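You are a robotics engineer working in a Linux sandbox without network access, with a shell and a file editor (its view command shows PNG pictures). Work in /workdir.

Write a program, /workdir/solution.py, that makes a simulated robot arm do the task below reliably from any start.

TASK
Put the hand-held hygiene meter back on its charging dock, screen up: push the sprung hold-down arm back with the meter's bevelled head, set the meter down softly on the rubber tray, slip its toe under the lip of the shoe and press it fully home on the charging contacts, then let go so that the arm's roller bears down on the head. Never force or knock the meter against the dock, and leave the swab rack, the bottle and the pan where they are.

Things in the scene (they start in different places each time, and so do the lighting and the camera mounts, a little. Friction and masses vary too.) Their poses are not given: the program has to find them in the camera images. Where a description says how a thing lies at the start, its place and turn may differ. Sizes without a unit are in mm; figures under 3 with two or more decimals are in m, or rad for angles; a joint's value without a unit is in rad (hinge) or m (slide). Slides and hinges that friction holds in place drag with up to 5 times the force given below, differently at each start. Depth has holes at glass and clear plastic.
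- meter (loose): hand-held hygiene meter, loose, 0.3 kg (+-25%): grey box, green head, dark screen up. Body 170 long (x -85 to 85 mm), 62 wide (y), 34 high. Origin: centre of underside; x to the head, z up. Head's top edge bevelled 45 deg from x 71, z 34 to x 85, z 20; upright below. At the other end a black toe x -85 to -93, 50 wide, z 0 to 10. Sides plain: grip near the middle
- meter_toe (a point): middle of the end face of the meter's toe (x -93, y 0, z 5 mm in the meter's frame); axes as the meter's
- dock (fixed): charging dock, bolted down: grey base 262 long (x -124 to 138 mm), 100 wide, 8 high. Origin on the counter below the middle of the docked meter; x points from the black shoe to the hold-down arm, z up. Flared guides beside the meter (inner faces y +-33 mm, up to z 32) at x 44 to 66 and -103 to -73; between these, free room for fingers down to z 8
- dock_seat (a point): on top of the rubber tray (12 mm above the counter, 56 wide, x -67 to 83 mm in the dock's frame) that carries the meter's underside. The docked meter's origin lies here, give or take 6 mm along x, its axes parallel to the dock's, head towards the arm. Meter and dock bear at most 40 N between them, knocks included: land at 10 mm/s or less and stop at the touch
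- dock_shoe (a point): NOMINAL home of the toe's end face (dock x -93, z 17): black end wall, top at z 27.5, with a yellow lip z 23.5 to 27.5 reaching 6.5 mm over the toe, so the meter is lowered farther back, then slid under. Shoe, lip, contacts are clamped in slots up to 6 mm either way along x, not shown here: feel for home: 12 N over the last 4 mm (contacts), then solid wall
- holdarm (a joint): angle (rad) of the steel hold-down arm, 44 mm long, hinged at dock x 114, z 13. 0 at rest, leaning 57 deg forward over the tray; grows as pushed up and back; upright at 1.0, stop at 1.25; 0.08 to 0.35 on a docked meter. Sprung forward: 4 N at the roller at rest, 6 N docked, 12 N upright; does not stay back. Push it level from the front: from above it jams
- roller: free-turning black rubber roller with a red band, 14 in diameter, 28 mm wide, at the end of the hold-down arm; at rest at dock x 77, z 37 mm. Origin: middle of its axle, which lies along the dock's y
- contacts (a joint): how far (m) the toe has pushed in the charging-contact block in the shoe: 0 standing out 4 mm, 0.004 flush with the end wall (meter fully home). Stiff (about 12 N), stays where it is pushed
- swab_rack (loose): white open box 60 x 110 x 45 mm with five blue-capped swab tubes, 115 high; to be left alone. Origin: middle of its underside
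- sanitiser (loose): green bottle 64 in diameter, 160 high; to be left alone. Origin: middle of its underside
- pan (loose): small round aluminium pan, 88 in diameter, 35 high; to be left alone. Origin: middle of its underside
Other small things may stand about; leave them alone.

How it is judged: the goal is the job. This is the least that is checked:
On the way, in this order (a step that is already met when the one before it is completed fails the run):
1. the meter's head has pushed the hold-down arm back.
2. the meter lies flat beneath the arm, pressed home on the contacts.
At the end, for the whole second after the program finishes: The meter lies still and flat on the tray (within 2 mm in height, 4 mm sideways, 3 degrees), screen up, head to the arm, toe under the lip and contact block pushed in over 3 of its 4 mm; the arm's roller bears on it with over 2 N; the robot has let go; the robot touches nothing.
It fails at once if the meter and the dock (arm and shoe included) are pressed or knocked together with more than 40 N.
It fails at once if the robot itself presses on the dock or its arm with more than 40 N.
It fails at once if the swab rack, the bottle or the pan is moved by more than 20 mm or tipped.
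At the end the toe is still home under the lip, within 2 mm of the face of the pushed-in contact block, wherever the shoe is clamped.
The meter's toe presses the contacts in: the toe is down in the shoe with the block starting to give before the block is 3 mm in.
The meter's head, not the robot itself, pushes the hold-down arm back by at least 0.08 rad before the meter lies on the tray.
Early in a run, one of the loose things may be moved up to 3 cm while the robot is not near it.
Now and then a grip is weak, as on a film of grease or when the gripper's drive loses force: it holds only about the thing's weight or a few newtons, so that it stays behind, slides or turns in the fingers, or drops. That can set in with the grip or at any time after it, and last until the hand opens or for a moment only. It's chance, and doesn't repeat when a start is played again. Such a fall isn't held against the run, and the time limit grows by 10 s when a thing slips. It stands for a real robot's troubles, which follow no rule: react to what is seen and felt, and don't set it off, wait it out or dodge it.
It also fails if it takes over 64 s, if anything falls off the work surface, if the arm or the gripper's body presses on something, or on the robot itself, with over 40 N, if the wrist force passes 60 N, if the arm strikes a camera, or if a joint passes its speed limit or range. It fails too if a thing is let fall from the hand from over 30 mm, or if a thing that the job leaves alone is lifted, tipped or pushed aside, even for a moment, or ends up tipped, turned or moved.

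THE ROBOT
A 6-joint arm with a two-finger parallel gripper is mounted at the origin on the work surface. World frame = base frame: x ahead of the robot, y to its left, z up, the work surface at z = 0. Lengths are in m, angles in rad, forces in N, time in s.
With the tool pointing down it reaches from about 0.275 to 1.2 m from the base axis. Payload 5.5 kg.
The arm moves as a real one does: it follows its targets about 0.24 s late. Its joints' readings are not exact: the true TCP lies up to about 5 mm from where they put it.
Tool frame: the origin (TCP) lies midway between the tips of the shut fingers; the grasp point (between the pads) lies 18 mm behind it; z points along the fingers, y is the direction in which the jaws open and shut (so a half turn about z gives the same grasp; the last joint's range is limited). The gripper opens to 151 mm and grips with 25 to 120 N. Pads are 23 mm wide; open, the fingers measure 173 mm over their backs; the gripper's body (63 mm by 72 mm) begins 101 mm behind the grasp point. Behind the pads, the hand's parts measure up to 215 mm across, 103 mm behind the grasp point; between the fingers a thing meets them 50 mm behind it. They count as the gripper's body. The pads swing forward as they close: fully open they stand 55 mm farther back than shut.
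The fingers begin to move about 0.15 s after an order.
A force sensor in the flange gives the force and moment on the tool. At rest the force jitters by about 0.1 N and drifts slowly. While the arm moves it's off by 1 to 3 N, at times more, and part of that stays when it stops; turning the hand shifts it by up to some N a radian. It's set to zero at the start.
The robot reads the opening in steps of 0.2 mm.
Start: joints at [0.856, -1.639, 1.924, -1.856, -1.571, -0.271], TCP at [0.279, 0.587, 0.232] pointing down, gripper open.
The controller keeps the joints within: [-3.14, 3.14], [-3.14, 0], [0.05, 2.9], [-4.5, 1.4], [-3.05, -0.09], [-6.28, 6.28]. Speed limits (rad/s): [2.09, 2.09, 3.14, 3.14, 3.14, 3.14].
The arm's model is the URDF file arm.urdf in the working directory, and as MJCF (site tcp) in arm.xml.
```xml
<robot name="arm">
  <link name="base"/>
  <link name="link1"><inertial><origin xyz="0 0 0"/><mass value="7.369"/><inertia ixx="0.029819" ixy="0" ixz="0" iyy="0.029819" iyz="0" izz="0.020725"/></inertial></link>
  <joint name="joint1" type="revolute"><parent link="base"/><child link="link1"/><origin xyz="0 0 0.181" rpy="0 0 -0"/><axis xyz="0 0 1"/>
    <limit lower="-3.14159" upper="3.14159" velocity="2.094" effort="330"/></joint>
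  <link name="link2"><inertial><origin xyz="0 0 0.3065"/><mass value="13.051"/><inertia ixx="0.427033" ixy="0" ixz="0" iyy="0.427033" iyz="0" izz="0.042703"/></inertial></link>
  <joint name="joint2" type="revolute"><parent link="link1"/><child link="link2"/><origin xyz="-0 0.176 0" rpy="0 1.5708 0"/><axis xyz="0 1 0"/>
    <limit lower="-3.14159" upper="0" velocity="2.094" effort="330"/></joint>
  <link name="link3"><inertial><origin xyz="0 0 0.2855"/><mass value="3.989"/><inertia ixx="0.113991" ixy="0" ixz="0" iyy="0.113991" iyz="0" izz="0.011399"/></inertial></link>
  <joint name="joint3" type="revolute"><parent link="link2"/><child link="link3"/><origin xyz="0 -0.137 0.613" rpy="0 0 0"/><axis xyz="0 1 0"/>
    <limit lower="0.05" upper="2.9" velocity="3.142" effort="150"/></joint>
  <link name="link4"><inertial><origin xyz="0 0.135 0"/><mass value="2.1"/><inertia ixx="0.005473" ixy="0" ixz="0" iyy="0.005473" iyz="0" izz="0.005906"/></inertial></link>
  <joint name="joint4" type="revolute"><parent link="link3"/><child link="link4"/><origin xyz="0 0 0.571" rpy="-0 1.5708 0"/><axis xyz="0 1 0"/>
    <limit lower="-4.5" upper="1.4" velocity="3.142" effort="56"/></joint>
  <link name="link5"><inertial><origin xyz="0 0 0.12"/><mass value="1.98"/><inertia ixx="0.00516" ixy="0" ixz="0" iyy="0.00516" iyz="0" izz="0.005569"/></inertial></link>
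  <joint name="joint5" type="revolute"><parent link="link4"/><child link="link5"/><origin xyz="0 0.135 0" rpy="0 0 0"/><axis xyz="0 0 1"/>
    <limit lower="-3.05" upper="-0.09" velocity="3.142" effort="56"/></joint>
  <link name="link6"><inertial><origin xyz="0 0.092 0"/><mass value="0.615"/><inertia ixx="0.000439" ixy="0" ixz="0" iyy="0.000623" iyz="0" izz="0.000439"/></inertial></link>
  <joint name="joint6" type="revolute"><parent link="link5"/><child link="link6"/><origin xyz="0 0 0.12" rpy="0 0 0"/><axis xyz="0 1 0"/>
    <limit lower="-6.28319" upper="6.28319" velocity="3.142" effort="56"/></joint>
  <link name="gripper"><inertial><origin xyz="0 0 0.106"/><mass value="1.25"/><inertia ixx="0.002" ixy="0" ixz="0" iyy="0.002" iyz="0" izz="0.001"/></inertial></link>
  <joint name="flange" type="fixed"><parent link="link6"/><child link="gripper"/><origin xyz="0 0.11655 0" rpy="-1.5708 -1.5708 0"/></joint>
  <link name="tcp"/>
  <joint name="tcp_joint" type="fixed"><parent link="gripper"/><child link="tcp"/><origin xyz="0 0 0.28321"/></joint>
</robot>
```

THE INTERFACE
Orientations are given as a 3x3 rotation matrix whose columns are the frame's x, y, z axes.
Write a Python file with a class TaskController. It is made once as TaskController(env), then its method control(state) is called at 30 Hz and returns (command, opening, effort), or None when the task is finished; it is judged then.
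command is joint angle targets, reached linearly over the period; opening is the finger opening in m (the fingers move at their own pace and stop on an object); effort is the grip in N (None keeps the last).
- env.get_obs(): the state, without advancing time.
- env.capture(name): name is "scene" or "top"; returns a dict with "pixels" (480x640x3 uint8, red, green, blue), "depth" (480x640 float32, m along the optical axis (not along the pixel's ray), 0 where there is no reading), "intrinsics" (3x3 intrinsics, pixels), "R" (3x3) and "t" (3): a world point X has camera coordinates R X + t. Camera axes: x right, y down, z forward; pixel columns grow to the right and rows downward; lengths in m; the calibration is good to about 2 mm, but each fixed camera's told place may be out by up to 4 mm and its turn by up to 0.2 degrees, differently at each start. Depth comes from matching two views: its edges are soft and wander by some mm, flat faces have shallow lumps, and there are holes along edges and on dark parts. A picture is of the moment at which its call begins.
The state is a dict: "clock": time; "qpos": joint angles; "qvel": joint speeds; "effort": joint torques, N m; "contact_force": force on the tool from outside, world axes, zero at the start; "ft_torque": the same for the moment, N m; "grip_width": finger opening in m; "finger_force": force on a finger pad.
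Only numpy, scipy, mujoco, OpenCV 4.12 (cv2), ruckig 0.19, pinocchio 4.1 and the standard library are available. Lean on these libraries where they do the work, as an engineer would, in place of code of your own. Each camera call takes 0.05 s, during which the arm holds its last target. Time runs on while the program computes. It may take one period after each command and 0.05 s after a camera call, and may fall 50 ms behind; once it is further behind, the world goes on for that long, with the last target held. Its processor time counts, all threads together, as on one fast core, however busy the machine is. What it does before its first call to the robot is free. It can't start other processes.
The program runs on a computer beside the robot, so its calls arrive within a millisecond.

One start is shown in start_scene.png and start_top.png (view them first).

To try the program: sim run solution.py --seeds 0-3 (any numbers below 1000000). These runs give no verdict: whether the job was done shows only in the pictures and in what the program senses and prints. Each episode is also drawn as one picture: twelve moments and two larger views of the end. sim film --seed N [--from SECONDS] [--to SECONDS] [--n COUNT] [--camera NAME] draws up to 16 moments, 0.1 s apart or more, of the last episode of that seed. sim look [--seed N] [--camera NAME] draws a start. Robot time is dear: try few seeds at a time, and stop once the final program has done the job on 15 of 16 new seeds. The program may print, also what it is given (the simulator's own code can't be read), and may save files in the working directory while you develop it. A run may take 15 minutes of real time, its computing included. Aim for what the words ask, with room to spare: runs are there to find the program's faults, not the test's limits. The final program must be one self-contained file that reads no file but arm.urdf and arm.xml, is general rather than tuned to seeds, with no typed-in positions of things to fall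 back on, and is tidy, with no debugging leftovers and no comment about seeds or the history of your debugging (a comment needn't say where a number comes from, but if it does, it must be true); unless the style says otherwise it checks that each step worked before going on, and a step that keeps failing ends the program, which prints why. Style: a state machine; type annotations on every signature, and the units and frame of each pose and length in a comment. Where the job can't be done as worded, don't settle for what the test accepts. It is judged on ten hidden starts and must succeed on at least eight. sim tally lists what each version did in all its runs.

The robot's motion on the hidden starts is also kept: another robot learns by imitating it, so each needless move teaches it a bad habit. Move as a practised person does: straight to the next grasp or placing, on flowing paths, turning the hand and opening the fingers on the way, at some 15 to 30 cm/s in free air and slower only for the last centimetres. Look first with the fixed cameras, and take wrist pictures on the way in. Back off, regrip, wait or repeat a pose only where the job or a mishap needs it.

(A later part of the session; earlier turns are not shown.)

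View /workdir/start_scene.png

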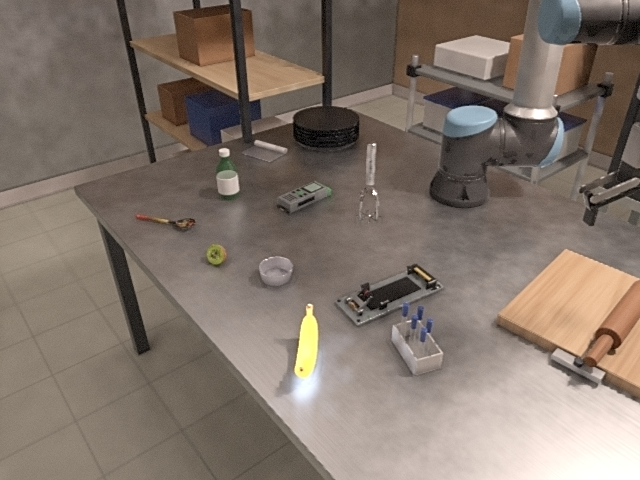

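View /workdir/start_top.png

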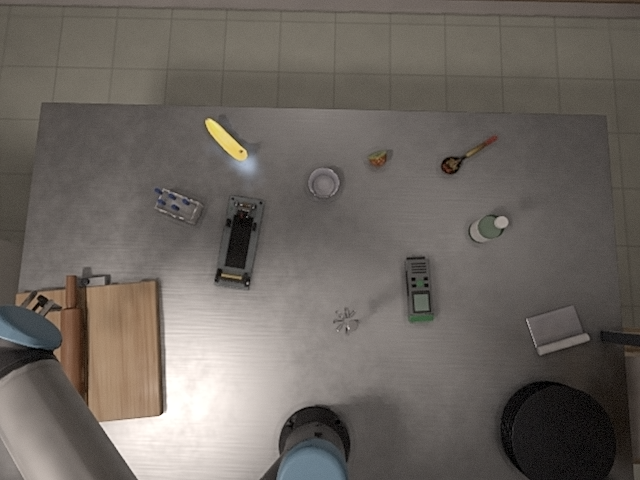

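```bash
kill -- -$(cat /tmp/bash_jobs.1000/12d46863046d/pid); cd /workdir; tail -20 /tmp/bash_jobs.1000/12d46863046d/std*; cat t9.py; grep -n "route_to\|def follow\|LOOSE_OPENING" p?.py; wc p?.py
```

```bash
cd /workdir; cat p1.py p2.py
```

```bash
cd /workdir; cat p3.py
```

```text
exec(open('p1.py').read()+open('p2.py').read()+open('p3.py').read())
from an import rd
import glob,time
np.set_printoptions(precision=3,suppress=True,linewidth=200);seen=set();ims=[]
for n in sorted(glob.glob('old/*.pkl')+glob.glob('data/r_*')):
    D=rd(n);k=tuple(np.round(D['shot'][0][3]['t'],5))
    if k in seen: continue
    seen.add(k)
    class Env:
        def get_obs(s): return dict(qpos=[0.856,-1.639,1.924,-1.856,-1.571,-0.271],grip_width=.15)
        def capture(s,c): return D['shot'][c=='scene'][3]
    c=TaskController(Env());list(c.survey())
    if abs(wrap(c.meter[YAW]-c.hand.pose[YAW]))>np.pi/2: c.hand.swap_fingers()
    g=c.grip_pose();r1=c.route_to(g+pose_of(z=.1));c.hand.jump(g);t=time.process_time();r2=c.route_to(compose(c.dock,HOVER))
    print(n,len(c.obstacles),'grip %.3f'%relative(c.meter,g)[0],'reach',len(r1),'%.3f'%r1[-1][0][2],'carry',len(r2),'%.3f'%r2[-1][0][2],'%.3f s'%(time.process_time()-t))
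    im=np.zeros((240,380,3),'u1');px=lambda p:(int(190-p[1]*250),int(250-p[0]*250))
    for p in c.obstacles[np.argsort(c.obstacles[:,2])]: cv2.circle(im,px(p),1,tuple(int(v) for v in cv2.applyColorMap(np.uint8([[min(255,p[2]*1000)]]),cv2.COLORMAP_TURBO)[0,0]),-1)
    for L,col in(([c.parked]+[l[0] for l in r1],(0,255,0)),([l[0] for l in r2],(255,255,255))): cv2.polylines(im,[np.array([px(p) for p in L])],False,col)
    cv2.putText(im,'%.2f'%r2[-1][0][2],(5,15),0,.5,(255,255,255));ims.append(im)
while len(ims)%5: ims.append(ims[0]*0)
cv2.imwrite('pics/a.png',np.vstack([np.hstack(ims[i:i+5]) for i in range(0,len(ims),5)]))
p2.py:54:    def follow(self, route: list[Leg]) -> None:
p3.py:7:LOOSE_OPENING = 0.0615  # m: still holds the meter, but lets it settle on what it is set on
p3.py:237:    def route_to(self, goal: Array) -> list[Leg]:
p3.py:291:        self.hand.follow(self.route_to(goal))
p3.py:426:            self.hand.follow(self.route_to(hover) + [(hover, 0.15, 0.0)])
p3.py:569:        self.opening = LOOSE_OPENING
p3.py:580:        self.opening = LOOSE_OPENING
  354  2257 17155 p1.py
   88   436  4165 p2.py
  604  3602 31093 p3.py
 1046  6295 52413 total
tail: option used in invalid context -- 2
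```

```text
"""Dock the hygiene meter: pick it up, push the hold-down arm back, set it down, press it home.

Units are m, rad, N and s unless a comment says mm. Frames:
  world  robot base; z up, counter at z = 0
  dock   on the counter below the docked meter; x from the shoe to the hold-down arm
  meter  centre of the meter's underside; x towards its head
A pose is the vector (x, y, z, yaw, pitch, roll), in the world frame unless stated otherwise.
"""
from __future__ import annotations

from collections import deque
from dataclasses import dataclass, replace
from enum import Enum, auto
from functools import cached_property
from pathlib import Path
from typing import Any, Callable, Generator

import cv2
import numpy as np
import pinocchio as pin
from ruckig import InputParameter, OutputParameter, Ruckig, Synchronization
from scipy.ndimage import map_coordinates
from scipy.optimize import least_squares
from scipy.spatial.distance import cdist

cv2.setNumThreads(1)

Array = np.ndarray
MM = 1e-3
DT = 1 / 30
X, Y, Z, YAW, PITCH, ROLL = range(6)
ALL_YAWS = np.radians(np.arange(0, 360, 8))


# ---------------------------------------------------------------- geometry

def pose_of(x: float = 0, y: float = 0, z: float = 0, yaw: float = 0) -> Array:
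    """A level pose (m, rad)."""
    return np.array([x, y, z, yaw, 0.0, 0.0])


def to_se3(pose: Array) -> pin.SE3:
    return pin.SE3(pin.rpy.rpyToMatrix(pose[ROLL], pose[PITCH], pose[YAW]), pose[:3].copy())


def to_pose(frame: pin.SE3) -> Array:
    return np.concatenate([frame.translation, pin.rpy.matrixToRpy(frame.rotation)[::-1]])


def compose(base: Array, local: Array) -> Array:
    """The pose `local`, given in the frame `base`, in the frame that `base` is given in."""
    return to_pose(to_se3(base) * to_se3(local))


def relative(base: Array, pose: Array) -> Array:
    """`pose` in the frame `base`."""
    return to_pose(to_se3(base).actInv(to_se3(pose)))


def place(pose: Array, points: Array) -> Array:
    """Points (n x 3, m) given in the frame `pose`, in the world frame."""
    return points @ to_se3(pose).rotation.T + pose[:3]


def wrap(angle: float, period: float = 2 * np.pi) -> float:
    return (angle + period / 2) % period - period / 2


# ---------------------------------------------------------------- vision

GOOD_MATCH = 0.6  # correlation of picture and model from which a thing counts as seen


LEAST_SHARE = 0.15  # of a thing that must be in sight


class View:
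    """One picture with its camera model."""

    def __init__(self, shot: dict[str, Array], shift: Array) -> None:
        """`shift` (m, world) corrects the camera's told place."""
        self.pixels, self.depth = shot["pixels"], shot["depth"]
        self.K, self.R = shot["intrinsics"], shot["R"]
        self.eye = shift - self.R.T @ shot["t"]  # m, world
        smooth = cv2.GaussianBlur(self.pixels.astype(np.float32), (0, 0), 0.5)
        self.grey = cv2.cvtColor(smooth, cv2.COLOR_RGB2GRAY)
        self.greenness = smooth[..., 1] / (cv2.transform(smooth, np.ones((1, 3))) + 1e-3)
        filled = np.where(self.depth > 0, self.depth, cv2.medianBlur(self.depth, 3))
        self.nearest = cv2.erode(filled, np.ones((3, 3)))  # m, least depth around each pixel

    def project(self, points: Array) -> tuple[Array, Array]:
        """Pixel (row, column) and depth (m) of world points (n x 3, m)."""
        p = (points - self.eye) @ (self.K @ self.R).T
        return p[:, 1::-1].T / p[:, 2], p[:, 2]

    def aim_point(self) -> Array:
        """The level pose on the counter in the middle of the picture."""
        return pose_of(*(self.eye - self.R[2] * self.eye[Z] / self.R[2, Z])[:2])

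    def sample(self, image: Array, points: Array) -> Array:
        """Values of one of this view's images at world points (n x 3, m)."""
        return map_coordinates(image, self.project(points)[0], float, order=1, mode="nearest")

    def unhidden(self, points: Array) -> Array:
        """Which world points (n x 3, m) have nothing in front of them, going by the depth."""
        pixel, depth = self.project(points)
        gap = map_coordinates(self.nearest, pixel, order=0) - depth
        clear = gap > -0.04
        return clear & (gap > min(np.median(gap[clear]), 0.01) - 0.012) if clear.any() else clear

    @cached_property
    def points(self) -> Array:
        """World point (m) of each pixel; NaN in holes and at steps in the depth."""
        step = cv2.morphologyEx(self.depth, cv2.MORPH_GRADIENT, np.ones((2, 2)))
        depth = np.where((self.depth > 0) & (step < 0.02), self.depth, np.nan)
        rows, cols = np.indices(depth.shape)
        rays = np.stack([cols, rows, np.ones_like(rows)], -1) @ (np.linalg.inv(self.K).T @ self.R)
        return self.eye + rays * depth[..., None]

    def flatten(self, image: Array, corner: Array, cell: float, size: int) -> Array:
        """`image` laid flat on the xy plane of the pose `corner`, at `cell` m per pixel."""
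        axes = to_se3(corner).rotation[:, :2] * cell
        homography = self.K @ self.R @ np.column_stack([axes, corner[:3] - self.eye])
        return cv2.warpPerspective(image, homography, (size, size),
                                   flags=cv2.INTER_LINEAR | cv2.WARP_INVERSE_MAP)


Box = tuple[float, float, float, float, float, float, float]  # mm: x0 x1 y0 y1 z0 z1, then grey
Patch = tuple[int, int, int, int]  # mm: x0 x1 y0 y1


@dataclass(frozen=True)
class Look:
    """What a thing looks like from above; mm in its own frame, brightness 1 for its housing."""
    plane: float  # height of the plane in which pictures are compared
    outline: Patch  # area that is painted, and used to search for the thing
    patches: tuple[Patch, ...]  # areas used for the exact fit
    boxes: tuple[Box, ...]  # markings and parts, painted in this order
    green: Look | None = None  # the same for greenness, which outlasts shadows and glare

    def paint(self, slant: Array, blur: float) -> Array:
        """The outline area at 1 mm per pixel, seen along `slant` (xy shift per unit height)."""
        x0, x1, y0, y1 = self.outline
        fine = 3
        canvas = np.ones(((y1 - y0) * fine, (x1 - x0) * fine), np.float32)
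        for box in self.boxes:
            corners = np.array([(np.array([x - x0, y - y0]) - slant * (z - self.plane)) * fine - 0.5
                                for x in box[0:2] for y in box[2:4] for z in box[4:6]])
            hull = cv2.convexHull(np.round(corners * 16).astype(np.int32))
            cv2.fillConvexPoly(canvas, hull, box[6], shift=4)
        small = cv2.resize(canvas, None, fx=1 / fine, fy=1 / fine, interpolation=cv2.INTER_AREA)
        return cv2.GaussianBlur(small, (0, 0), blur)


def both_sides(x0: float, x1: float, y0: float, y1: float, z0: float, z1: float,
               grey: float) -> tuple[Box, Box]:
    """A box (mm) and its mirror image in y."""
    return (x0, x1, y0, y1, z0, z1, grey), (x0, x1, -y1, -y0, z0, z1, grey)


# Places and heights of the markings were measured in pictures from the two cameras.
METER_GREEN = Look(35, (-44, 100, -44, 44), ((-40, 93, -40, 41),), (
    *((68.5, x, -31, 31, 0, 105 - x, 1.35) for x in (71, 75, 80, 85)),  # bevelled head
    (11.5, 56.5, -20, 20, 35.7, 35.7, 1.12), (-25, -11, -7, 7, 36, 36, 1.3)))  # screen, round key
METER_LOOK = Look(35, (-80, 68, -28, 28), ((-78, 66, -27, 28),), (
    *((x - 1, x + 1, -20, 20, 34.9, 34.9, 0.2) for x in (-72, -64, -56, -48)),  # grille
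    *both_sides(-34, -26, 12, 22, 35.1, 35.1, 0.2),  # keys
    *both_sides(-16, -8, 12, 22, 35.1, 35.1, 0.2),
    (3, 61.5, -24, 24, 35.5, 35.5, 0.25),  # bezel
    (11.5, 56.5, -20, 20, 35.7, 35.7, 1.28)), METER_GREEN)  # screen
DOCK_LOOK = Look(10, (-120, 136, -48, 48), ((-74, 36, -40, 41), (120, 135, -47, -34),
                                           (120, 135, 35, 48)), (
    (-67, 83, -28, 28, 8, 12, 0.35),  # tray
    *both_sides(124, 130, 38, 44, 8, 10, 0.3),  # bolts
    (-104, -89, -33, 33, 8, 27.5, 0.35), (-93, -86.5, -30, 30, 27.5, 27.5, 1.4),  # shoe, lip
    *both_sides(44, 66, 33, 38, 8, 32, 0.35), *both_sides(-103, -73, 33, 38, 8, 32, 0.35)))  # guides


@dataclass
class Sighting:
    pose: Array  # m, rad, world
    grey_match: float = 0.0  # correlation of picture and model
    green_match: float = 0.0
    share: float = 0.0  # how much of the thing was in sight

    @property
    def match(self) -> float:
        """Green alone is less telling, as the green parts are few and large."""
        return max(self.grey_match, self.green_match - 0.28)

    @property
    def good(self) -> bool:
        return self.match > GOOD_MATCH

    @property
    def crisp(self) -> bool:
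        """Whether the fine markings were seen, which give the pose to within a mm."""
        return self.grey_match > GOOD_MATCH - 0.1


def standardised(values: Array) -> Array:
    """`values` with mean 0 and spread 1 along their last axis."""
    return (values - values.mean(-1, keepdims=True)) / (values.std(-1, keepdims=True) + 1e-9)


class Probe:
    """The points of a thing that one view can see near a pose, and what should be seen there."""

    def __init__(self, look: Look, view: View, pose: Array, blur: float, green: bool) -> None:
        step = 4 if green else 2
        xy = np.vstack([np.mgrid[x0:x1:step, y0:y1:step].reshape(2, -1).T
                        for x0, x1, y0, y1 in look.patches])  # mm, the thing's frame
        points = np.column_stack([xy + 0.5, np.full(len(xy), look.plane)]) * MM
        seen = view.unhidden(place(pose, points))
        self.view, self.green, self.points, self.share = view, green, points[seen], seen.mean()
        self.image = view.greenness if green else view.grey
        if self.share < LEAST_SHARE:
            return
        shading = np.ones((len(self.points), 1))
        if not green:  # shadows and glare are modelled as a sum of broad bumps, and ignored
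            coarse = xy[seen] / 40
            shading = np.hstack([shading, np.exp(
                -cdist(coarse, np.unique(np.round(coarse), axis=0), "sqeuclidean"))])
        self.shading = np.linalg.qr(shading)[0]
        eye = to_se3(pose).actInv(view.eye)
        columns, rows = (xy[seen] - look.outline[::2]).T
        self.expected = self.pattern(look.paint(eye[:2] / eye[2], blur)[rows, columns])

    def pattern(self, values: Array) -> Array:
        return standardised(values - values @ self.shading @ self.shading.T)

    def mismatch(self, poses: list[Array]) -> Array:
        """Picture less model, by pose and point."""
        values = self.view.sample(self.image, np.vstack([place(pose, self.points) for pose in poses]))
        return self.pattern(values.reshape(len(poses), -1)) - self.expected

    def match(self, poses: list[Array]) -> Array:
        """Correlation of picture and model at each pose."""
        return 1 - np.mean(self.mismatch(poses) ** 2, 1) / 2


def probes_for(look: Look, views: list[View], pose: Array, blur: float) -> list[Probe]:
    """Grey and green probes of the views that see enough of the thing."""
    probes = [Probe(look, view, pose, blur, False) for view in views]
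    probes = [probe for probe in probes if probe.share >= LEAST_SHARE]
    if look.green:
        probes += [Probe(look.green, probe.view, pose, blur + 1.5, True) for probe in probes]
    return [probe for probe in probes if probe.share >= LEAST_SHARE]


def fit(look: Look, views: list[View], guess: Array, free: tuple[int, ...],
        blurs: tuple[float, ...] = (3.0, 1.7)) -> Sighting:
    """Refine the `free` entries of the pose `guess` until the model matches the pictures."""
    unit = np.diag([MM, MM, MM, 0.01, 0.02, 0.04])[list(free)]  # each moves the thing by about 1 mm
    pose = guess
    for blur in blurs:
        probes = probes_for(look, views, pose, blur)
        if not probes:
            return Sighting(guess)
        weights = [0.5 if probe.green else np.clip(probe.match([pose])[0], 0.2, 0.8)
                   for probe in probes]
        pose = pose + least_squares(
            lambda step: np.concatenate([weight * probe.mismatch([pose + step @ unit])[0]
                                         for weight, probe in zip(weights, probes)]),
            np.zeros(len(free)), loss="soft_l1", f_scale=0.3, x_scale=2.0, ftol=1e-3, max_nfev=12
        ).x @ unit
    grey, green = ([probe.match([pose])[0] for probe in probes if probe.green == kind] or [0.0]
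                   for kind in (False, True))
    return Sighting(pose, np.mean(grey), np.mean(green), probes[0].share)


def find_near(look: Look, view: View, guess: Array, reach: float) -> Sighting:
    """The best match within `reach` m of the pose `guess` along its x and y, without turning it."""
    steps = np.arange(-reach, reach + MM, 0.004)
    poses = [compose(guess, pose_of(x, y)) for x in steps for y in steps]
    scores = sum(probe.match(poses) ** 3 for probe in probes_for(look, [view], guess, 3.0))
    return fit(look, [view], poses[np.argmax(scores)], (X, Y), (2.5,))


def scan(look: Look, view: View, image: Array, centre: Array, reach: float, yaws: Array) -> list[Array]:
    """Rough level poses at which `image` looks most like the thing, one per yaw, best first."""
    cell = 4  # mm
    eye = to_se3(centre).actInv(view.eye)
    template = cv2.resize(look.paint(eye[:2] / eye[2], 2.0), None, fx=1 / cell, fy=1 / cell,
                          interpolation=cv2.INTER_AREA)
    height, width = template.shape
    half = int(reach / MM / cell) + max(-look.outline[0], look.outline[1]) // cell + 1
    rise = view.points[..., Z] - centre[Z] - look.plane * MM
    on_level = ((rise > -0.018) & (rise < 0.035)).astype(np.float32)
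    candidates = []
    for yaw in yaws:
        corner = compose(pose_of(*centre[:3], yaw),
                         pose_of(-half * cell * MM, -half * cell * MM, look.plane * MM))
        scores = cv2.matchTemplate(view.flatten(image, corner, cell * MM, 2 * half), template,
                                   cv2.TM_CCOEFF_NORMED)
        level = cv2.blur(view.flatten(on_level, corner, cell * MM, 2 * half), (width, height),
                         anchor=(0, 0))[:scores.shape[0], :scores.shape[1]]
        _, score, _, (column, row) = cv2.minMaxLoc(scores * (level > 0.45))
        origin = np.array([(column - 0.5) * cell - look.outline[0],
                           (row - 0.5) * cell - look.outline[2], -look.plane]) * MM
        candidates.append((score, compose(corner, pose_of(*origin))))
    return [pose for _, pose in sorted(candidates, key=lambda item: -item[0])]


def find(look: Look, view: View, centre: Array, reach: float, yaws: Array) -> Sighting:
    """The best level pose within about `reach` m of the pose `centre`, trying the given yaws."""
    best = Sighting(centre)
    for layer, image in ((look, view.grey), (look.green, view.greenness)):
        if layer and not best.good:
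            guesses = scan(layer, view, image, centre, reach, yaws)[:3]
            if len(guesses) == 1:
                guesses += [compose(guesses[0], pose_of(x)) for x in (-0.008, 0.008)]
            best = max([best] + [fit(look, [view], guess, (X, Y, YAW)) for guess in guesses],
                       key=lambda seen: seen.match)
    return best


def is_tilted(meter: Sighting, views: list[View]) -> bool:
    """Whether the pictures show the meter clearly pitched against the pose of this sighting."""
    if not meter.crisp:
        return False
    pitch = fit(METER_LOOK, views, meter.pose, (X, Y, PITCH), (2.0,)).pose[PITCH]
    return abs(pitch - meter.pose[PITCH]) > np.radians(3)


def tilt_from_depth(view: View, meter: Array) -> Array:
    """The level pose `meter`, raised and tilted to fit the depth of its top face."""
    points = view.points.reshape(-1, 3)
    local = (points - meter[:3]) @ to_se3(meter).rotation
    counter = local[(np.abs(local) < [0.25, 0.25, 0.015]).all(1), Z]
    face = local[(np.abs(local) < [0.06, 0.018, 0.12]).all(1)]
    if min(len(face), len(counter)) < 50:
        return meter
    slope_x, slope_y, height = np.linalg.lstsq(
        np.column_stack([face[:, :2], np.ones(len(face))]), face[:, Z] - np.median(counter))[0]
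    top = pose_of(z=METER_LOOK.plane * MM)
    centre = compose(meter, top)
    centre[:3] += (view.eye - centre[:3]) * (height - centre[Z]) / (view.eye[Z] - centre[Z])
    centre[[PITCH, ROLL]] = -np.arctan(slope_x), np.arctan(slope_y)
    return compose(centre, -top)


def shoe_shift(view: View, dock: Array) -> float | None:
    """How far (m, dock x) the shoe is clamped from its nominal place; None without a yellow lip."""
    xs, ys = np.arange(-106, -73.9, 0.25), np.arange(-24, 25, 2.0)  # mm, dock
    points = np.stack(np.meshgrid(xs, ys, [27.5], indexing="ij"), -1).reshape(-1, 3) * MM
    red, green, blue = (view.sample(view.pixels[..., channel], place(dock, points))
                        .reshape(len(xs), -1).mean(1) for channel in range(3))
    yellow = (red + green) / 2 - blue
    if np.ptp(yellow) < 12:
        return None
    near = np.abs(xs - xs[yellow.argmax()]) < 7
    weight = np.clip(green - 0.65 * green[near].max(), 0, None) * near
    return (np.average(xs, weights=weight) + 89.75) * MM


# ---------------------------------------------------------------- motion

Leg = tuple[Array, float, float]  # target pose, speed (m/s), blend distance (m)


class Hand:
    """Moves the TCP along jerk-limited paths. Its pose is level when the fingers point down."""

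    def __init__(self, joints: Array) -> None:
        beside = Path(globals().get("__file__", "")).with_suffix("").parent / "arm.urdf"
        self.model = pin.buildModelFromUrdf(str(beside if beside.exists() else "arm.urdf"))
        self.data = self.model.createData()
        self.tcp = self.model.getFrameId("tcp")
        self.tool = to_se3(np.array([0, 0, 0, 0, 0, np.pi]))  # tool frame in the hand's frame
        self.joints = np.array(joints, float)  # rad, last command
        self.planner, self.plan, self.out = Ruckig(6, DT), InputParameter(6), OutputParameter(6)
        self.plan.synchronization = Synchronization.Phase
        self.plan.current_position = self.locate(self.joints)
        self.route: list[Leg] = []  # the legs after the present one
        self.blend = 0.0  # m before its target at which the present leg gives way to the next
        self.aim(self.pose, 0.1)

    @property
    def pose(self) -> Array:
        """The commanded pose; its yaw is not wrapped."""
        return np.array(self.plan.current_position)

    @property
    def target(self) -> Array:
        return np.array(self.plan.target_position)

    def locate(self, joints: Array) -> Array:
        pin.framesForwardKinematics(self.model, self.data, np.asarray(joints))
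        return to_pose(self.data.oMf[self.tcp] * self.tool.inverse())

    def swap_fingers(self) -> None:
        """Describe the same hand by a frame that is turned by half a turn."""
        self.tool = to_se3(pose_of(yaw=np.pi)) * self.tool
        self.jump(compose(self.pose, pose_of(yaw=np.pi)))

    def aim(self, target: Array, speed: float) -> None:
        """Head for the pose `target` at up to `speed` m/s."""
        self.route, target = [], target.copy()
        target[YAW] = self.pose[YAW] + wrap(target[YAW] - self.pose[YAW])
        way = np.abs(target - self.pose)[:3] + 1e-9
        speed *= way.max() / np.linalg.norm(way)
        self.plan.target_position = target
        self.plan.max_velocity = [speed] * 3 + [1.7, 0.5, 0.5]
        self.plan.max_acceleration = [0.9] * 3 + [4.0, 2.0, 2.0]
        self.plan.max_jerk = [7.0] * 3 + [25.0, 15.0, 15.0]

    def follow(self, route: list[Leg]) -> None:
        """Pass through several poses, rounding the corners."""
        target, speed, self.blend = route[0]
        self.aim(target, speed)
        self.route = route[1:]

    def way_left(self) -> float:
        """Way (m) that the command has still to go; a turn counts as the way of the meter's ends."""
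        return float(np.linalg.norm((self.target - self.pose) * [1, 1, 1, 0.1, 0.1, 0.1]))

    def brake(self) -> None:
        """Give up the target and come to rest smoothly."""
        self.route = []
        self.plan.target_position = self.pose + 0.2 * np.array(self.plan.current_velocity)

    def jump(self, pose: Array) -> None:
        """Command `pose` at once and stay there: for steps of a few mm, made by feel."""
        self.route, pose = [], pose.copy()
        pose[YAW] = self.pose[YAW] + wrap(pose[YAW] - self.pose[YAW])
        self.plan.current_position = self.plan.target_position = pose
        self.plan.current_velocity = self.plan.current_acceleration = [0.0] * 6

    def step(self) -> Array:
        """Advance one period; the joint angles (rad) to command."""
        if self.route and self.way_left() < self.blend:
            self.follow(self.route)
        self.planner.update(self.plan, self.out)
        self.out.pass_to_input(self.plan)
        goal = to_se3(self.pose) * self.tool
        for _ in range(3):
            jacobian = pin.computeFrameJacobian(self.model, self.data, self.joints, self.tcp)
            pin.framesForwardKinematics(self.model, self.data, self.joints)
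            error = pin.log6(self.data.oMf[self.tcp].actInv(goal)).vector
            self.joints = self.joints + np.linalg.solve(jacobian, error)
        return self.joints
```

```text


# ---------------------------------------------------------------- the job

# The hand
APPROACH_OPENING, RELEASE_OPENING, CLOSED_OPENING = 0.108, 0.085, 0.040  # m
LOOSE_OPENING = 0.0615  # m: still holds the meter, but lets it settle on what it is set on
HELD_WIDTHS = (0.054, 0.067)  # m, opening with the meter between the pads
FIRM_GRIP, LIGHT_GRIP = 100.0, 25.0  # N
WEAK_GRIP = 70.0  # N: a pad force below this is not the firm grip that was ordered
GRIP_Z = 0.004  # m, TCP above the meter's underside
GRIP_XS = (0.0, -0.015, 0.010, -0.030)  # m, meter frame: places to grip, best first
GRIPPABLE = (-0.045, 0.014)  # m, meter frame: grips that keep the fingers clear of the guides
FREE_SPEED = 0.28  # m/s
SENSOR_Z = 0.39  # m, height above the TCP of the point that the sensor's moments refer to
ARM_LAG = 0.27  # s, from a command to the force that it causes

# Places of the meter's origin (m, dock frame)
HOVER = pose_of(-0.028, z=0.060)  # clear of everything on the dock
ABOVE_GUIDES = pose_of(-0.028, z=0.042)
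PUSH_START = pose_of(-0.021, z=0.033)  # above shoe and guides, head level with the roller
ROLLER_X = -0.015  # the head meets the roller
# x from home: the toe clears the lip by 3 mm when the robot has given way to the roller's push,
# which also tips the head down as much as this pose (rad) tips it up.
PUSH_END = np.array([0.0115, 0, PUSH_START[Z], 0, -0.0035, 0])
TRAY_Z = 0.012
LIP_TOP = pose_of(-0.0865, z=0.0275)  # the lip's upper edge, x from home

MAX_MISHAPS = 6


class State(Enum):
    """Each state is run by the controller's method of the same name."""
    SURVEY = auto()
    REACH = auto()
    GRASP = auto()
    CARRY = auto()
    ALIGN = auto()
    PUSH = auto()
    LOWER = auto()
    PRESS = auto()
    RELEASE = auto()
    VERIFY = auto()
    SET_ASIDE = auto()
    SET_DOWN = auto()
    RELOCATE = auto()
    DONE = auto()


class Mishap(Exception):
    """A step did not work; the job goes on in the state `then`."""

    def __init__(self, reason: str, then: State) -> None:
        super().__init__(reason)
        self.then = then


Motion = Generator[None, None, None]  # yields once per control period
Step = Generator[None, None, State]  # the same, and returns the next state


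class TaskController:
    def __init__(self, env: Any) -> None:
        self.env = env
        self.obs = env.get_obs()
        self.hand = Hand(self.obs["qpos"])
        self.parked = self.hand.pose  # here the arm is out of the cameras' way
        self.opening, self.effort = float(self.obs["grip_width"]), FIRM_GRIP  # m, N
        self.forces: deque[Array] = deque(maxlen=8)  # N, world: the latest readings
        self.moments: deque[Array] = deque(maxlen=5)  # N m, world: the same, about the TCP
        self.zero = np.zeros(3)  # N, world: the reading without contact
        self.shifts = {"top": np.zeros(3), "scene": np.zeros(3)}  # m, world: camera corrections
        self.obstacles = np.zeros((0, 3))  # m, world
        self.dock = pose_of()  # world; this and the next three are set by the survey
        self.meter = pose_of()  # world: where the meter last lay
        self.free_spot = pose_of()  # world: a place on the counter with room for the meter
        self.home_x = 0.0  # m, dock frame: origin of the docked meter
        self.block_x: float | None = None  # m, dock frame: origin when the toe met the contacts
        self.press_limit = 24.0  # N
        self.pressed_home = False
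        self.holding = False
        self.held = pose_of()  # the meter in the hand's frame
        self.mishaps: list[State] = []  # the states that have failed so far
        self.state = State.SURVEY
        self.machine = self.run()

    def control(self, state: dict[str, Any]) -> tuple[Array, float, float] | None:
        self.obs = state
        self.forces.append(np.asarray(state["contact_force"]))
        self.moments.append(state["ft_torque"] + np.cross([0, 0, SENSOR_Z], self.forces[-1]))
        try:
            next(self.machine)
        except StopIteration:
            return None
        return self.hand.step(), self.opening, self.effort

    def run(self) -> Motion:
        while self.state is not State.DONE:
            try:
                self.state = yield from getattr(self, self.state.name.lower())()
            except Mishap as mishap:
                print(f"{self.obs['clock']:.1f} s, {self.state.name}: {mishap}")
                self.mishaps.append(self.state)
                if len(self.mishaps) > MAX_MISHAPS:
                    print("Giving up: too many steps have failed.")
                    return
                self.state = mishap.then
        print("The meter is docked.")

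    # ------------------------------------------------------------ feeling

    def actual(self) -> Array:
        """The hand's pose by the joint readings."""
        return self.hand.locate(self.obs["qpos"])

    def in_dock(self) -> Array:
        """The held meter's pose in the dock frame."""
        return relative(self.dock, compose(self.actual(), self.held))

    def hand_for(self, meter: Array) -> Array:
        """The hand's pose that puts the held meter at `meter` (dock frame)."""
        return compose(compose(self.dock, meter), relative(self.held, pose_of()))

    def force(self, samples: int = 2) -> Array:
        """Force on the hand (N, dock axes), averaged over the latest readings."""
        return (np.mean(list(self.forces)[-samples:], 0) - self.zero) @ to_se3(self.dock).rotation

    def moment(self) -> Array:
        """Moment on the hand about the TCP (N m, dock axes), the sensor's offset included."""
        return np.mean(self.moments, 0) @ to_se3(self.dock).rotation

    def tare(self) -> None:
        self.zero = np.mean(list(self.forces)[-5:], 0)

    # ------------------------------------------------------------ looking

    def view(self, camera: str) -> View:
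        return View(self.env.capture(camera), self.shifts[camera])

    def see_on_counter(self, guess: Array) -> Array | None:
        """Pose of the meter if it lies flat on the counter at or near the level pose `guess`."""
        for camera in ("scene", "top"):
            view = self.view(camera)
            seen = fit(METER_LOOK, [view], guess, (X, Y, YAW), (2.5,))
            moved = relative(guess, seen.pose)
            if seen.good and np.linalg.norm(moved[:2]) < 0.005 and abs(moved[YAW]) < 0.06:
                return guess
            seen = find(METER_LOOK, view, guess, 0.04, guess[YAW] + np.radians(np.arange(-24, 25, 6)))
            if seen.good and seen.share > 0.35:
                return seen.pose
        return None

    def see_in_dock(self) -> Array | None:
        """Pose of the meter if it lies between the guides, flat on the tray or toe on the shoe."""
        view = self.view("scene")
        flat = compose(self.dock, pose_of(self.home_x + 0.004, z=TRAY_Z))
        seen = find_near(METER_LOOK, view, flat, 0.008)
        if seen.good and self.on_tray(seen.pose) and not is_tilted(seen, [view]):
            return seen.pose
        seen = find_near(METER_LOOK, view, self.propped(-0.022), 0.032)
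        x = relative(self.dock, seen.pose)[X]
        seen = fit(METER_LOOK, [view], self.propped(x), (X, Y))
        centred = abs(relative(self.dock, seen.pose)[Y]) < 0.004
        return seen.pose if seen.good and centred and not is_tilted(seen, [view]) else None

    def see_anywhere(self) -> Array | None:
        """Pose of the meter wherever it lies screen up, level or not."""
        top, scene = self.view("top"), self.view("scene")
        seen = find(METER_LOOK, top, top.aim_point(), 0.55, ALL_YAWS)
        if not seen.crisp or seen.share < 0.7:
            return None
        guess = tilt_from_depth(top, seen.pose)
        if guess[Z] < 0.005 and np.abs(guess[PITCH:]).max() < 0.14 and not self.over_dock(seen.pose):
            return seen.pose
        seen = fit(METER_LOOK, [top, scene], guess, tuple(range(6)), (5.0, 3.0, 1.7))
        return seen.pose if seen.crisp else guess

    def see_held(self, cameras: tuple[str, ...]) -> Sighting | None:
        """The held meter, its pose given in the frame where it is thought to be.

        None if it has turned in the fingers or slid out of reach of the search.
        """
        guess, views = compose(self.actual(), self.held), []
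        for camera in cameras:  # each picture is referred back to the hand's place at this moment
            travelled = (self.hand.locate(self.env.get_obs()["qpos"]) - self.actual())[:3]
            views.append(View(self.env.capture(camera), self.shifts[camera] - travelled))
        found = [(view, find_near(METER_LOOK, view, guess, 0.016)) for view in views]
        found = [(view, seen) for view, seen in found if seen.good]
        found = [(view, seen) for view, seen in found if seen.crisp] or found[-1:]
        if not found:
            return None
        views = [view for view, _ in found]
        seen = fit(METER_LOOK, views, found[-1][1].pose, (X, Y, Z)[:len(views) + 1], (2.5, 1.7))
        return None if is_tilted(seen, views) else replace(seen, pose=relative(guess, seen.pose))

    # ------------------------------------------------------------ judging places

    def over_dock(self, meter: Array) -> bool:
        """Whether the meter at this pose overlaps the dock's base."""
        corners = np.array([(x, y, 0) for x in np.linspace(-0.09, 0.085, 8) for y in (-0.031, 0.031)])
        local = place(relative(self.dock, meter), corners)
        return bool((np.abs(local[:, :2] - [0.007, 0]) < [0.131, 0.05]).all(1).any())

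    def between_guides(self, meter: Array) -> bool:
        local = relative(self.dock, meter)
        return bool((np.abs(local[[X, Y, YAW]]) < [0.06, 0.008, 0.09]).all())

    def on_tray(self, meter: Array) -> bool:
        off = relative(self.dock, meter) - pose_of(self.home_x + 0.005, z=TRAY_Z)
        return bool((np.abs(off) < [0.010, 0.0055, 0.0035, 0.05, 0.04, 0.1]).all())

    def propped(self, x: float) -> Array:
        """Pose of the meter at dock `x` (m) with its head on the tray and its rear on the lip."""
        pitch = np.arctan2(LIP_TOP[Z] - TRAY_Z, x + 0.085 - self.home_x - LIP_TOP[X])
        return compose(self.dock, np.array([x, 0, TRAY_Z + 0.085 * np.sin(pitch), 0, pitch, 0]))

    def grip_pose(self) -> Array:
        """The hand's pose for gripping the meter where the fingers have most room."""
        x, y, z = ((self.obstacles - self.meter[:3]) @ to_se3(self.meter).rotation).T
        beside = (np.abs(y) > 0.033) & (np.abs(y) < 0.072) & (z > 0.008)
        crowding = [max(np.sum(beside & (np.abs(x - grip) < 0.02)), 2) for grip in GRIP_XS]
        return compose(self.meter, pose_of(GRIP_XS[np.argmin(crowding)], z=GRIP_Z))

    def clear_height(self, start: Array, goal: Array) -> float:
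        """TCP height (m) at which hand and meter pass over everything between two poses."""
        height = HOVER[Z] + GRIP_Z
        for at in np.linspace(start, goal, 14):
            x, y, z = np.abs((self.obstacles - [at[X], at[Y], 0])
                             @ to_se3(pose_of(yaw=at[YAW])).rotation).T
            # m: half length, half width and height above the TCP of the meter and of the knuckles
            for half_x, half_y, rise in ((0.125, 0.09, 0.0), (0.07, 0.14, 0.07)):
                tops = z[(x < half_x) & (y < half_y)]
                if len(tops) > 4:  # fewer are stray depth readings
                    height = max(height, np.partition(tops, -4)[-4] + 0.025 - rise)
        return height

    def route_to(self, goal: Array) -> list[Leg]:
        """The way to the place above the pose `goal`: over low things and around tall ones."""
        start, goal = self.hand.pose, goal.copy()
        goal[YAW] = start[YAW] + wrap(goal[YAW] - start[YAW])
        way = (goal - start)[:2]
        length = np.linalg.norm(way) + 1e-9
        vias, height = [], max(self.clear_height(start, goal), goal[Z])
        cost = length + 2 * height
        if height > max(goal[Z], 0.12) and length > 0.2:
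            for swing in (0.07, -0.07, 0.14, -0.14):
                via = (start + goal) / 2 + pose_of(*np.array([-way[Y], way[X]]) * swing / length)
                over = max(self.clear_height(start, via), self.clear_height(via, goal), goal[Z])
                longer = np.hypot(length, 2 * swing)
                if 0.4 < np.hypot(via[X], via[Y]) < 0.9 and longer + 2 * over < cost - 0.03:
                    vias, height, cost = [via], over, longer + 2 * over
        legs = [(start, 0.2, 0.025)] if start[Z] < height - 0.025 else []
        legs += [(via, FREE_SPEED, 0.06) for via in vias] + [(goal, FREE_SPEED, 0.025)]
        return [(pose + pose_of(z=height - pose[Z]), speed, blend) for pose, speed, blend in legs]

    # ------------------------------------------------------------ moving

    def tick(self) -> Motion:
        yield
        if self.holding and self.obs["grip_width"] < HELD_WIDTHS[0]:
            self.holding = False
            self.hand.brake()
            raise Mishap("the meter has left the fingers", State.RELOCATE)
        if self.state in (State.CARRY, State.PUSH, State.LOWER) and self.obs["finger_force"] < WEAK_GRIP:
            self.hand.brake()
            in_guides = self.between_guides(compose(self.actual(), self.held))
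            aloft = self.state is State.CARRY and not (in_guides and self.in_dock()[Z] < ABOVE_GUIDES[Z])
            raise Mishap("the grip has weakened", State.SET_ASIDE if aloft else State.SET_DOWN)

    def until(self, done: Callable[[], bool], limit: float = 8.0) -> Motion:
        """Let the current move run until `done`, for at most `limit` s."""
        for _ in range(round(limit / DT)):
            if done():
                return
            yield from self.tick()

    def pause(self, duration: float) -> Motion:
        yield from self.until(lambda: False, duration)

    def lag(self) -> float:
        """Distance (m) of the hand from its target."""
        return float(np.linalg.norm((self.hand.target - self.actual())[:3]))

    def move(self, target: Array, speed: float, blend: float = 1e-4) -> Motion:
        """Head for the pose `target` until the command is within `blend` m of it."""
        self.hand.aim(target, speed)
        yield from self.until(lambda: self.hand.way_left() < blend)

    def travel(self, goal: Array) -> Motion:
        """Go to the place above the pose `goal`, until the command is nearly there."""
        self.hand.follow(self.route_to(goal))
        yield from self.until(lambda: not self.hand.route and self.hand.way_left() < 0.025)

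    def nudge(self, step: Array) -> None:
        """Shift the command by `step` (m, dock axes)."""
        self.hand.jump(self.hand.pose + pose_of(*to_se3(self.dock).rotation @ step))

    def creep(self, along: float, up: float) -> Motion:
        """Move for one period at these speeds (m/s, dock x and z), giving way sideways."""
        side = self.force(3)[Y]
        self.nudge(np.array([along, 0.0006 * (side - np.clip(side, -3.5, 3.5)), up]) * DT)
< truncated lines 302-322 >
...""
        meter = relative(self.dock, compose(self.hand.pose, self.held))
        self.held[PITCH] += angle
        yield from self.move(self.hand_for(meter), 0.01)
        yield from self.pause(0.4)

    def open_fingers(self, opening: float) -> Motion:
        self.holding, self.opening = False, opening
        yield from self.until(lambda: self.obs["grip_width"] > opening - 0.008, 1.5)

    # ------------------------------------------------------------ the states

    def survey(self) -> Step:
        """Find the dock, its shoe, the meter and everything that stands about."""
        yield
        top, scene = self.view("top"), self.view("scene")
        dock = find(DOCK_LOOK, top, top.aim_point(), 0.55, ALL_YAWS)
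        home_x = shoe_shift(top, dock.pose)
        if not dock.good or home_x is None:
            raise Mishap("cannot find the dock", State.SURVEY)
        meter = find(METER_LOOK, top, top.aim_point(), 0.55, ALL_YAWS)
        if not meter.good:
            raise Mishap("cannot find the meter", State.SURVEY)
        aslant = find(DOCK_LOOK, scene, dock.pose, 0.016, dock.pose[[YAW]])
        if not aslant.good:
            raise Mishap("cannot find the dock in the scene camera", State.SURVEY)

        # Make the cameras agree on the dock, trusting the one that looks straight down more.
        gap = (aslant.pose - dock.pose)[:3]
        self.shifts = {"top": 0.3 * gap, "scene": -0.7 * gap}
        self.dock, self.home_x = dock.pose + pose_of(*self.shifts["top"]), home_x
        self.meter = self.free_spot = meter.pose + pose_of(*self.shifts["top"])

        points = np.vstack([top.points.reshape(-1, 3) + self.shifts["top"],
                            scene.points.reshape(-1, 3) + self.shifts["scene"]])
        points = points[(points[:, Z] > 0.025) & (points[:, Z] < 0.4)]
        radius = np.hypot(points[:, X], points[:, Y])
        in_meter = np.abs((points - self.meter[:3]) @ to_se3(self.meter).rotation) < [0.11, 0.045, 0.06]
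        in_hand = np.abs(points - self.parked[:3] - [0, 0, 0.15]) < 0.15
        points = points[(radius > 0.29) & (radius < 1.0) & ~in_meter.all(1) & ~in_hand.all(1)]
        cells = np.round(points / 0.006) @ [1e6, 1e3, 1]
        self.obstacles = points[np.unique(cells, return_index=True)[1]]
        return State.REACH

    def reach(self) -> Step:
        """Bring the open fingers around the meter."""
        if abs(wrap(self.meter[YAW] - self.hand.pose[YAW])) > np.pi / 2:
            self.hand.swap_fingers()
        self.opening = APPROACH_OPENING
        on_counter = self.meter[Z] < 0.002
        grip = self.grip_pose()
        if (np.abs(relative(grip, self.hand.pose)[:PITCH]) > [0.04, 0.012, 0.12, 0.12]).any():
            yield from self.travel(compose(grip, pose_of(z=0.10)))
            if on_counter:  # it may have been moved meanwhile: look again when nearly there
                self.hand.aim(compose(grip, pose_of(z=0.035)), 0.18)
                yield from self.until(lambda: self.actual()[Z] < 0.105)
                seen = self.see_on_counter(self.meter)
                if seen is not None:
                    self.meter = self.free_spot = seen
                    grip = self.grip_pose()
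                elif State.REACH not in self.mishaps:  # the second time, it is only hidden
                    raise Mishap("lost sight of the meter", State.RELOCATE)
        if relative(grip, self.hand.pose)[Z] > 0.03:
            yield from self.move(compose(grip, pose_of(z=0.03)), 0.18, 0.008)
        self.tare()
        self.hand.aim(grip, 0.07 if on_counter else 0.025)
        yield from self.until(lambda: self.lag() < 0.003 or self.force(1)[Z] > 10, 3.0)
        if self.force(1)[Z] > 10:
            self.hand.jump(self.actual() + pose_of(z=0.005))
            raise Mishap("the fingers have come down on something", State.RELOCATE)
        return State.GRASP

    def grasp(self) -> Step:
        """Close on the meter; on the dock lightly at first, as the pads push down when they bite."""
        on_dock = self.over_dock(self.meter)
        self.opening, self.effort = CLOSED_OPENING, LIGHT_GRIP if on_dock else FIRM_GRIP
        yield from self.until(lambda: self.obs["grip_width"] < 0.075, 1.5)
        self.tare()
        yield from self.until(lambda: self.obs["grip_width"] < HELD_WIDTHS[1] - 0.004, 0.6)
        yield from self.pause(0.15)
        if on_dock:
            self.nudge(np.array([0, 0, 0.0008]))
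            yield from self.pause(0.2)
            self.effort = FIRM_GRIP
            yield from self.pause(0.3)
        if not HELD_WIDTHS[0] < self.obs["grip_width"] < HELD_WIDTHS[1]:
            raise Mishap("the fingers have not closed on the meter", State.RELOCATE)
        if self.obs["finger_force"] < WEAK_GRIP:
            raise Mishap("the grip is weak", State.RELOCATE)
        self.holding = True
        self.held = relative(self.actual(), self.meter)
        self.held[[Y, YAW, ROLL]] = 0  # the pads centre and square the meter
        return State.PRESS if self.on_tray(self.meter) else State.CARRY

    def carry(self) -> Step:
        """Lift the meter and bring it above the dock."""
        hover = self.hand_for(HOVER)
        if self.between_guides(compose(self.actual(), self.held)):
            x, _, z = self.in_dock()[:3]  # out of the guides, then away from under the roller
            z = max(z, PUSH_START[Z]) + 0.002
            yield from self.move(self.hand_for(pose_of(x, z=z)), 0.025, 0.002)
            yield from self.move(self.hand_for(pose_of(min(x, HOVER[X]), z=z)), 0.04, 0.002)
            self.hand.aim(hover, 0.15)
        else:
            self.hand.follow(self.route_to(hover) + [(hover, 0.15, 0.0)])
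            yield from self.until(lambda: self.actual()[Z] > self.meter[Z] + 0.05, 0.7)
            if State.CARRY not in self.mishaps[-1:] and all(  # twice running, it is only hidden
                    self.see_held((camera,)) is None for camera in ("scene", "top")):
                raise Mishap("the meter has slipped in the fingers", State.SET_ASIDE)
        yield from self.until(lambda: not self.hand.route and self.lag() < 0.003, 10.0)
        return State.ALIGN

    def align(self) -> Step:
        """Measure the held meter against the dock, which cancels camera and joint errors."""
        yield from self.tick()
        seen = self.see_held(("scene", "top"))
        if seen is None or not GRIPPABLE[0] < -(self.held + seen.pose)[X] < GRIPPABLE[1]:
            raise Mishap("the meter has slipped in the fingers", State.SET_ASIDE)
        if abs(seen.pose[Y]) > 0.010 and State.ALIGN not in self.mishaps:  # how a sag looks aslant
            raise Mishap("the meter seems to have sagged in the fingers", State.SET_ASIDE)
        self.held = compose(self.held, pose_of(seen.pose[X], 0, seen.pose[Z]))
        # The pads centre the meter, so a sideways error lies between cameras and robot.
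        sideways = to_se3(self.dock).rotation[:, Y] * seen.pose[Y]
        self.dock = self.dock - pose_of(*sideways)
        self.shifts = {camera: shift - sideways for camera, shift in self.shifts.items()}
        return State.PUSH

    def push(self) -> Step:
        """Push the hold-down arm back, level, until the toe has passed the lip."""
        yield from self.move(self.hand_for(ABOVE_GUIDES), 0.07, 0.001)
        self.tare()
        self.hand.aim(self.hand_for(PUSH_START), 0.018)
        yield from self.until(lambda: self.lag() < 0.003 or self.force(1)[Z] > 5, 2.0)
        if self.force(1)[Z] > 5:
            self.hand.jump(self.actual() + pose_of(z=0.003))
            raise Mishap("the meter hangs too low", State.SET_ASIDE)
        self.tare()
        for _ in range(3):
            self.hand.aim(self.hand_for(PUSH_END + pose_of(self.home_x)), 0.025)
            while self.hand.way_left() > 1e-4:
                yield from self.tick()
                if np.linalg.norm(self.force()) > 22:
                    self.hand.jump(self.actual())
                    raise Mishap("the meter is blocked", State.CARRY)
                if self.in_dock()[X] > ROLLER_X + 0.008 and self.force(4)[X] > -4.5:
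                    raise Mishap("the meter slides back from the hold-down arm", State.SET_DOWN)
            yield from self.pause(0.15)
            seen = self.see_held(("scene",))
            if seen is None or (seen.crisp and abs(seen.pose[Y]) > 0.005):
                if State.PUSH in self.mishaps:  # looked into before: leave it to the touch
                    return State.LOWER
                break
            if seen.pose[X] > -0.003:
                return State.LOWER
            self.held = compose(self.held, pose_of(seen.pose[X]))
            if -self.held[X] > GRIPPABLE[1]:
                break
        raise Mishap("the meter has shifted in the fingers", State.SET_DOWN)

    def lower(self) -> Step:
        """Set the meter on the tray and stop at the touch."""
        for _ in range(6):
            if not (yield from self.touch_down(TRAY_Z + 0.0045, TRAY_Z - 0.005, 3.0)):
                raise Mishap("the tray was not felt", State.RELOCATE)
            height = self.in_dock()[Z] - TRAY_Z
            if height < 0.002:
                return State.PRESS

            # It has touched too early. The moment that goes with the load tells where.
            yield from self.pause(0.1)
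            loaded = self.moment()
            self.nudge(np.array([0, 0, 0.001]))
            yield from self.pause(0.5)
            support = loaded - self.moment()
            if height > 0.005:
                seen = self.see_held(("scene",))
                if seen is None or seen.pose[X] < -0.003:  # tilted, or slipped back onto the lip
                    break
            if height > 0.008:  # on a guide
                self.nudge(np.array([0, -0.002 * np.sign(support[X]), 0]))
            elif support[Y] < -0.15:  # head first
                yield from self.dip_toe((height - 0.0005) / 0.08)
            elif support[Y] > 0.15 and height > 0.003:  # toe first
                yield from self.dip_toe(-(height - 0.0015) / 0.07)
            else:  # flat: it sits lower in the fingers than was thought
                self.held[Z] -= height - 0.001
        raise Mishap("the meter is held up above the tray", State.SET_DOWN)

    def press(self) -> Step:
        """Slide the toe under the lip and push the contacts in until the wall is felt."""
        self.pressed_home = False
        trace: list[tuple[float, float]] = []  # dock x (m) and force (N)
        while True:
            x, force = self.in_dock()[X], self.force()[X]
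            trace.append((x, force))
            at_block = x < self.home_x + 0.0055
            if self.block_x is None and at_block and force > 3.5:
                self.block_x = x
            drag = max([f for at, f in trace if 0.0008 < at - x < 0.002], default=0.0)
            nearly_in = self.block_x is not None and x < self.block_x - 0.003
            speed = 0.008 if x > self.home_x + 0.008 else 0.005
            at_wall = nearly_in and force > max(14, drag + 4.5)
            if at_wall or force > self.press_limit - (0 if at_block else 10):
                break
            if x < self.home_x - 0.006:
                raise Mishap("the fingers slide along the meter", State.RELOCATE)
            yield from self.creep(-speed, 0.0001 * (self.force(3)[Z] - 1))  # resting lightly
        self.nudge(np.array([speed * ARM_LAG + 0.0012, 0, 0]))
        if nearly_in or x < self.home_x + 0.0025:
            self.pressed_home = True
            return State.RELEASE

        # Most likely the toe is against the lip's edge: try again with the toe lower.
        back = self.home_x + PUSH_END[X] - relative(self.dock, compose(self.hand.pose, self.held))[X]
        for step in ([back, 0, 0], [0, 0, 0.003]):
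            yield from self.move(self.hand.pose + pose_of(*to_se3(self.dock).rotation @ step), 0.012)
        yield from self.dip_toe(np.radians(1.0))
        self.block_x, self.press_limit = None, min(self.press_limit + 2, 28)
        raise Mishap("the toe has stopped short of home", State.LOWER)

    def release(self) -> Step:
        """Let go as the pressure eases, and rise clear."""
        yield from self.pause(0.15)
        yield from self.open_fingers(RELEASE_OPENING)
        yield from self.move(self.hand.pose + pose_of(z=0.08), 0.2)
        yield from self.until(lambda: self.lag() < 0.01, 1.0)
        return State.VERIFY

    def docked(self, meter: Array) -> bool:
        return (self.pressed_home and self.on_tray(meter)
                and relative(self.dock, meter)[X] < self.home_x + 0.0025)

    def verify(self) -> Step:
        yield
        seen = self.see_in_dock()
        if seen is None or not self.docked(seen):
            raise Mishap("the meter is not seen to be home", State.RELOCATE)
        return State.DONE

    def set_aside(self) -> Step:
        """Take a meter that has slipped back to the counter, to grip it afresh."""
        goal = compose(self.free_spot, relative(self.held, pose_of()))
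        if np.linalg.norm((goal - self.hand.pose)[:2]) > 0.03:
            yield from self.travel(goal)
        if self.hand.pose[Z] > goal[Z] + 0.025:
            self.hand.aim(goal + pose_of(z=0.025), 0.12)
            yield from self.until(lambda: self.lag() < 0.005, 3.0)
        self.opening = LOOSE_OPENING
        self.tare()
        self.hand.aim(goal, 0.025)
        yield from self.pause(0.3)
        yield from self.until(lambda: self.lag() < 0.0015 or self.force()[Z] > 15, 3.0)
        self.hand.jump(self.actual())
        return State.RELOCATE

    def set_down(self) -> Step:
        """Rest a meter that slips on the dock below it, to grip it afresh."""
        self.hand.jump(self.actual())
        self.opening = LOOSE_OPENING
        yield from self.pause(0.3)
        yield from self.touch_down(TRAY_Z + 0.012, TRAY_Z, 8.0)
        return State.RELOCATE

    def relocate(self) -> Step:
        """Open the hand and find the meter again: under the hand or, stepping aside, anywhere."""
        yield from self.open_fingers(APPROACH_OPENING)
        yield from self.pause(0.2)
        below = pose_of(*self.hand.pose[:2], 0, self.hand.pose[YAW])
        if self.over_dock(below):
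            seen = self.see_in_dock()
        else:
            seen = self.see_on_counter(below)
        for way in (0.3, np.inf):  # m, towards the parking place
            if seen is None:
                aside = (self.parked - self.hand.pose)[:2]
                aside *= min(1.0, way / (np.linalg.norm(aside) + 1e-9))
                yield from self.travel(pose_of(*(self.hand.pose[:2] + aside), 0.18, self.hand.pose[YAW]))
                yield from self.until(lambda: self.lag() < 0.01, 2.0)
                seen = self.see_anywhere()
        if seen is None:
            raise Mishap("cannot find the meter lying screen up", State.RELOCATE)
        self.meter = seen
        return State.DONE if self.docked(seen) else State.REACH
```

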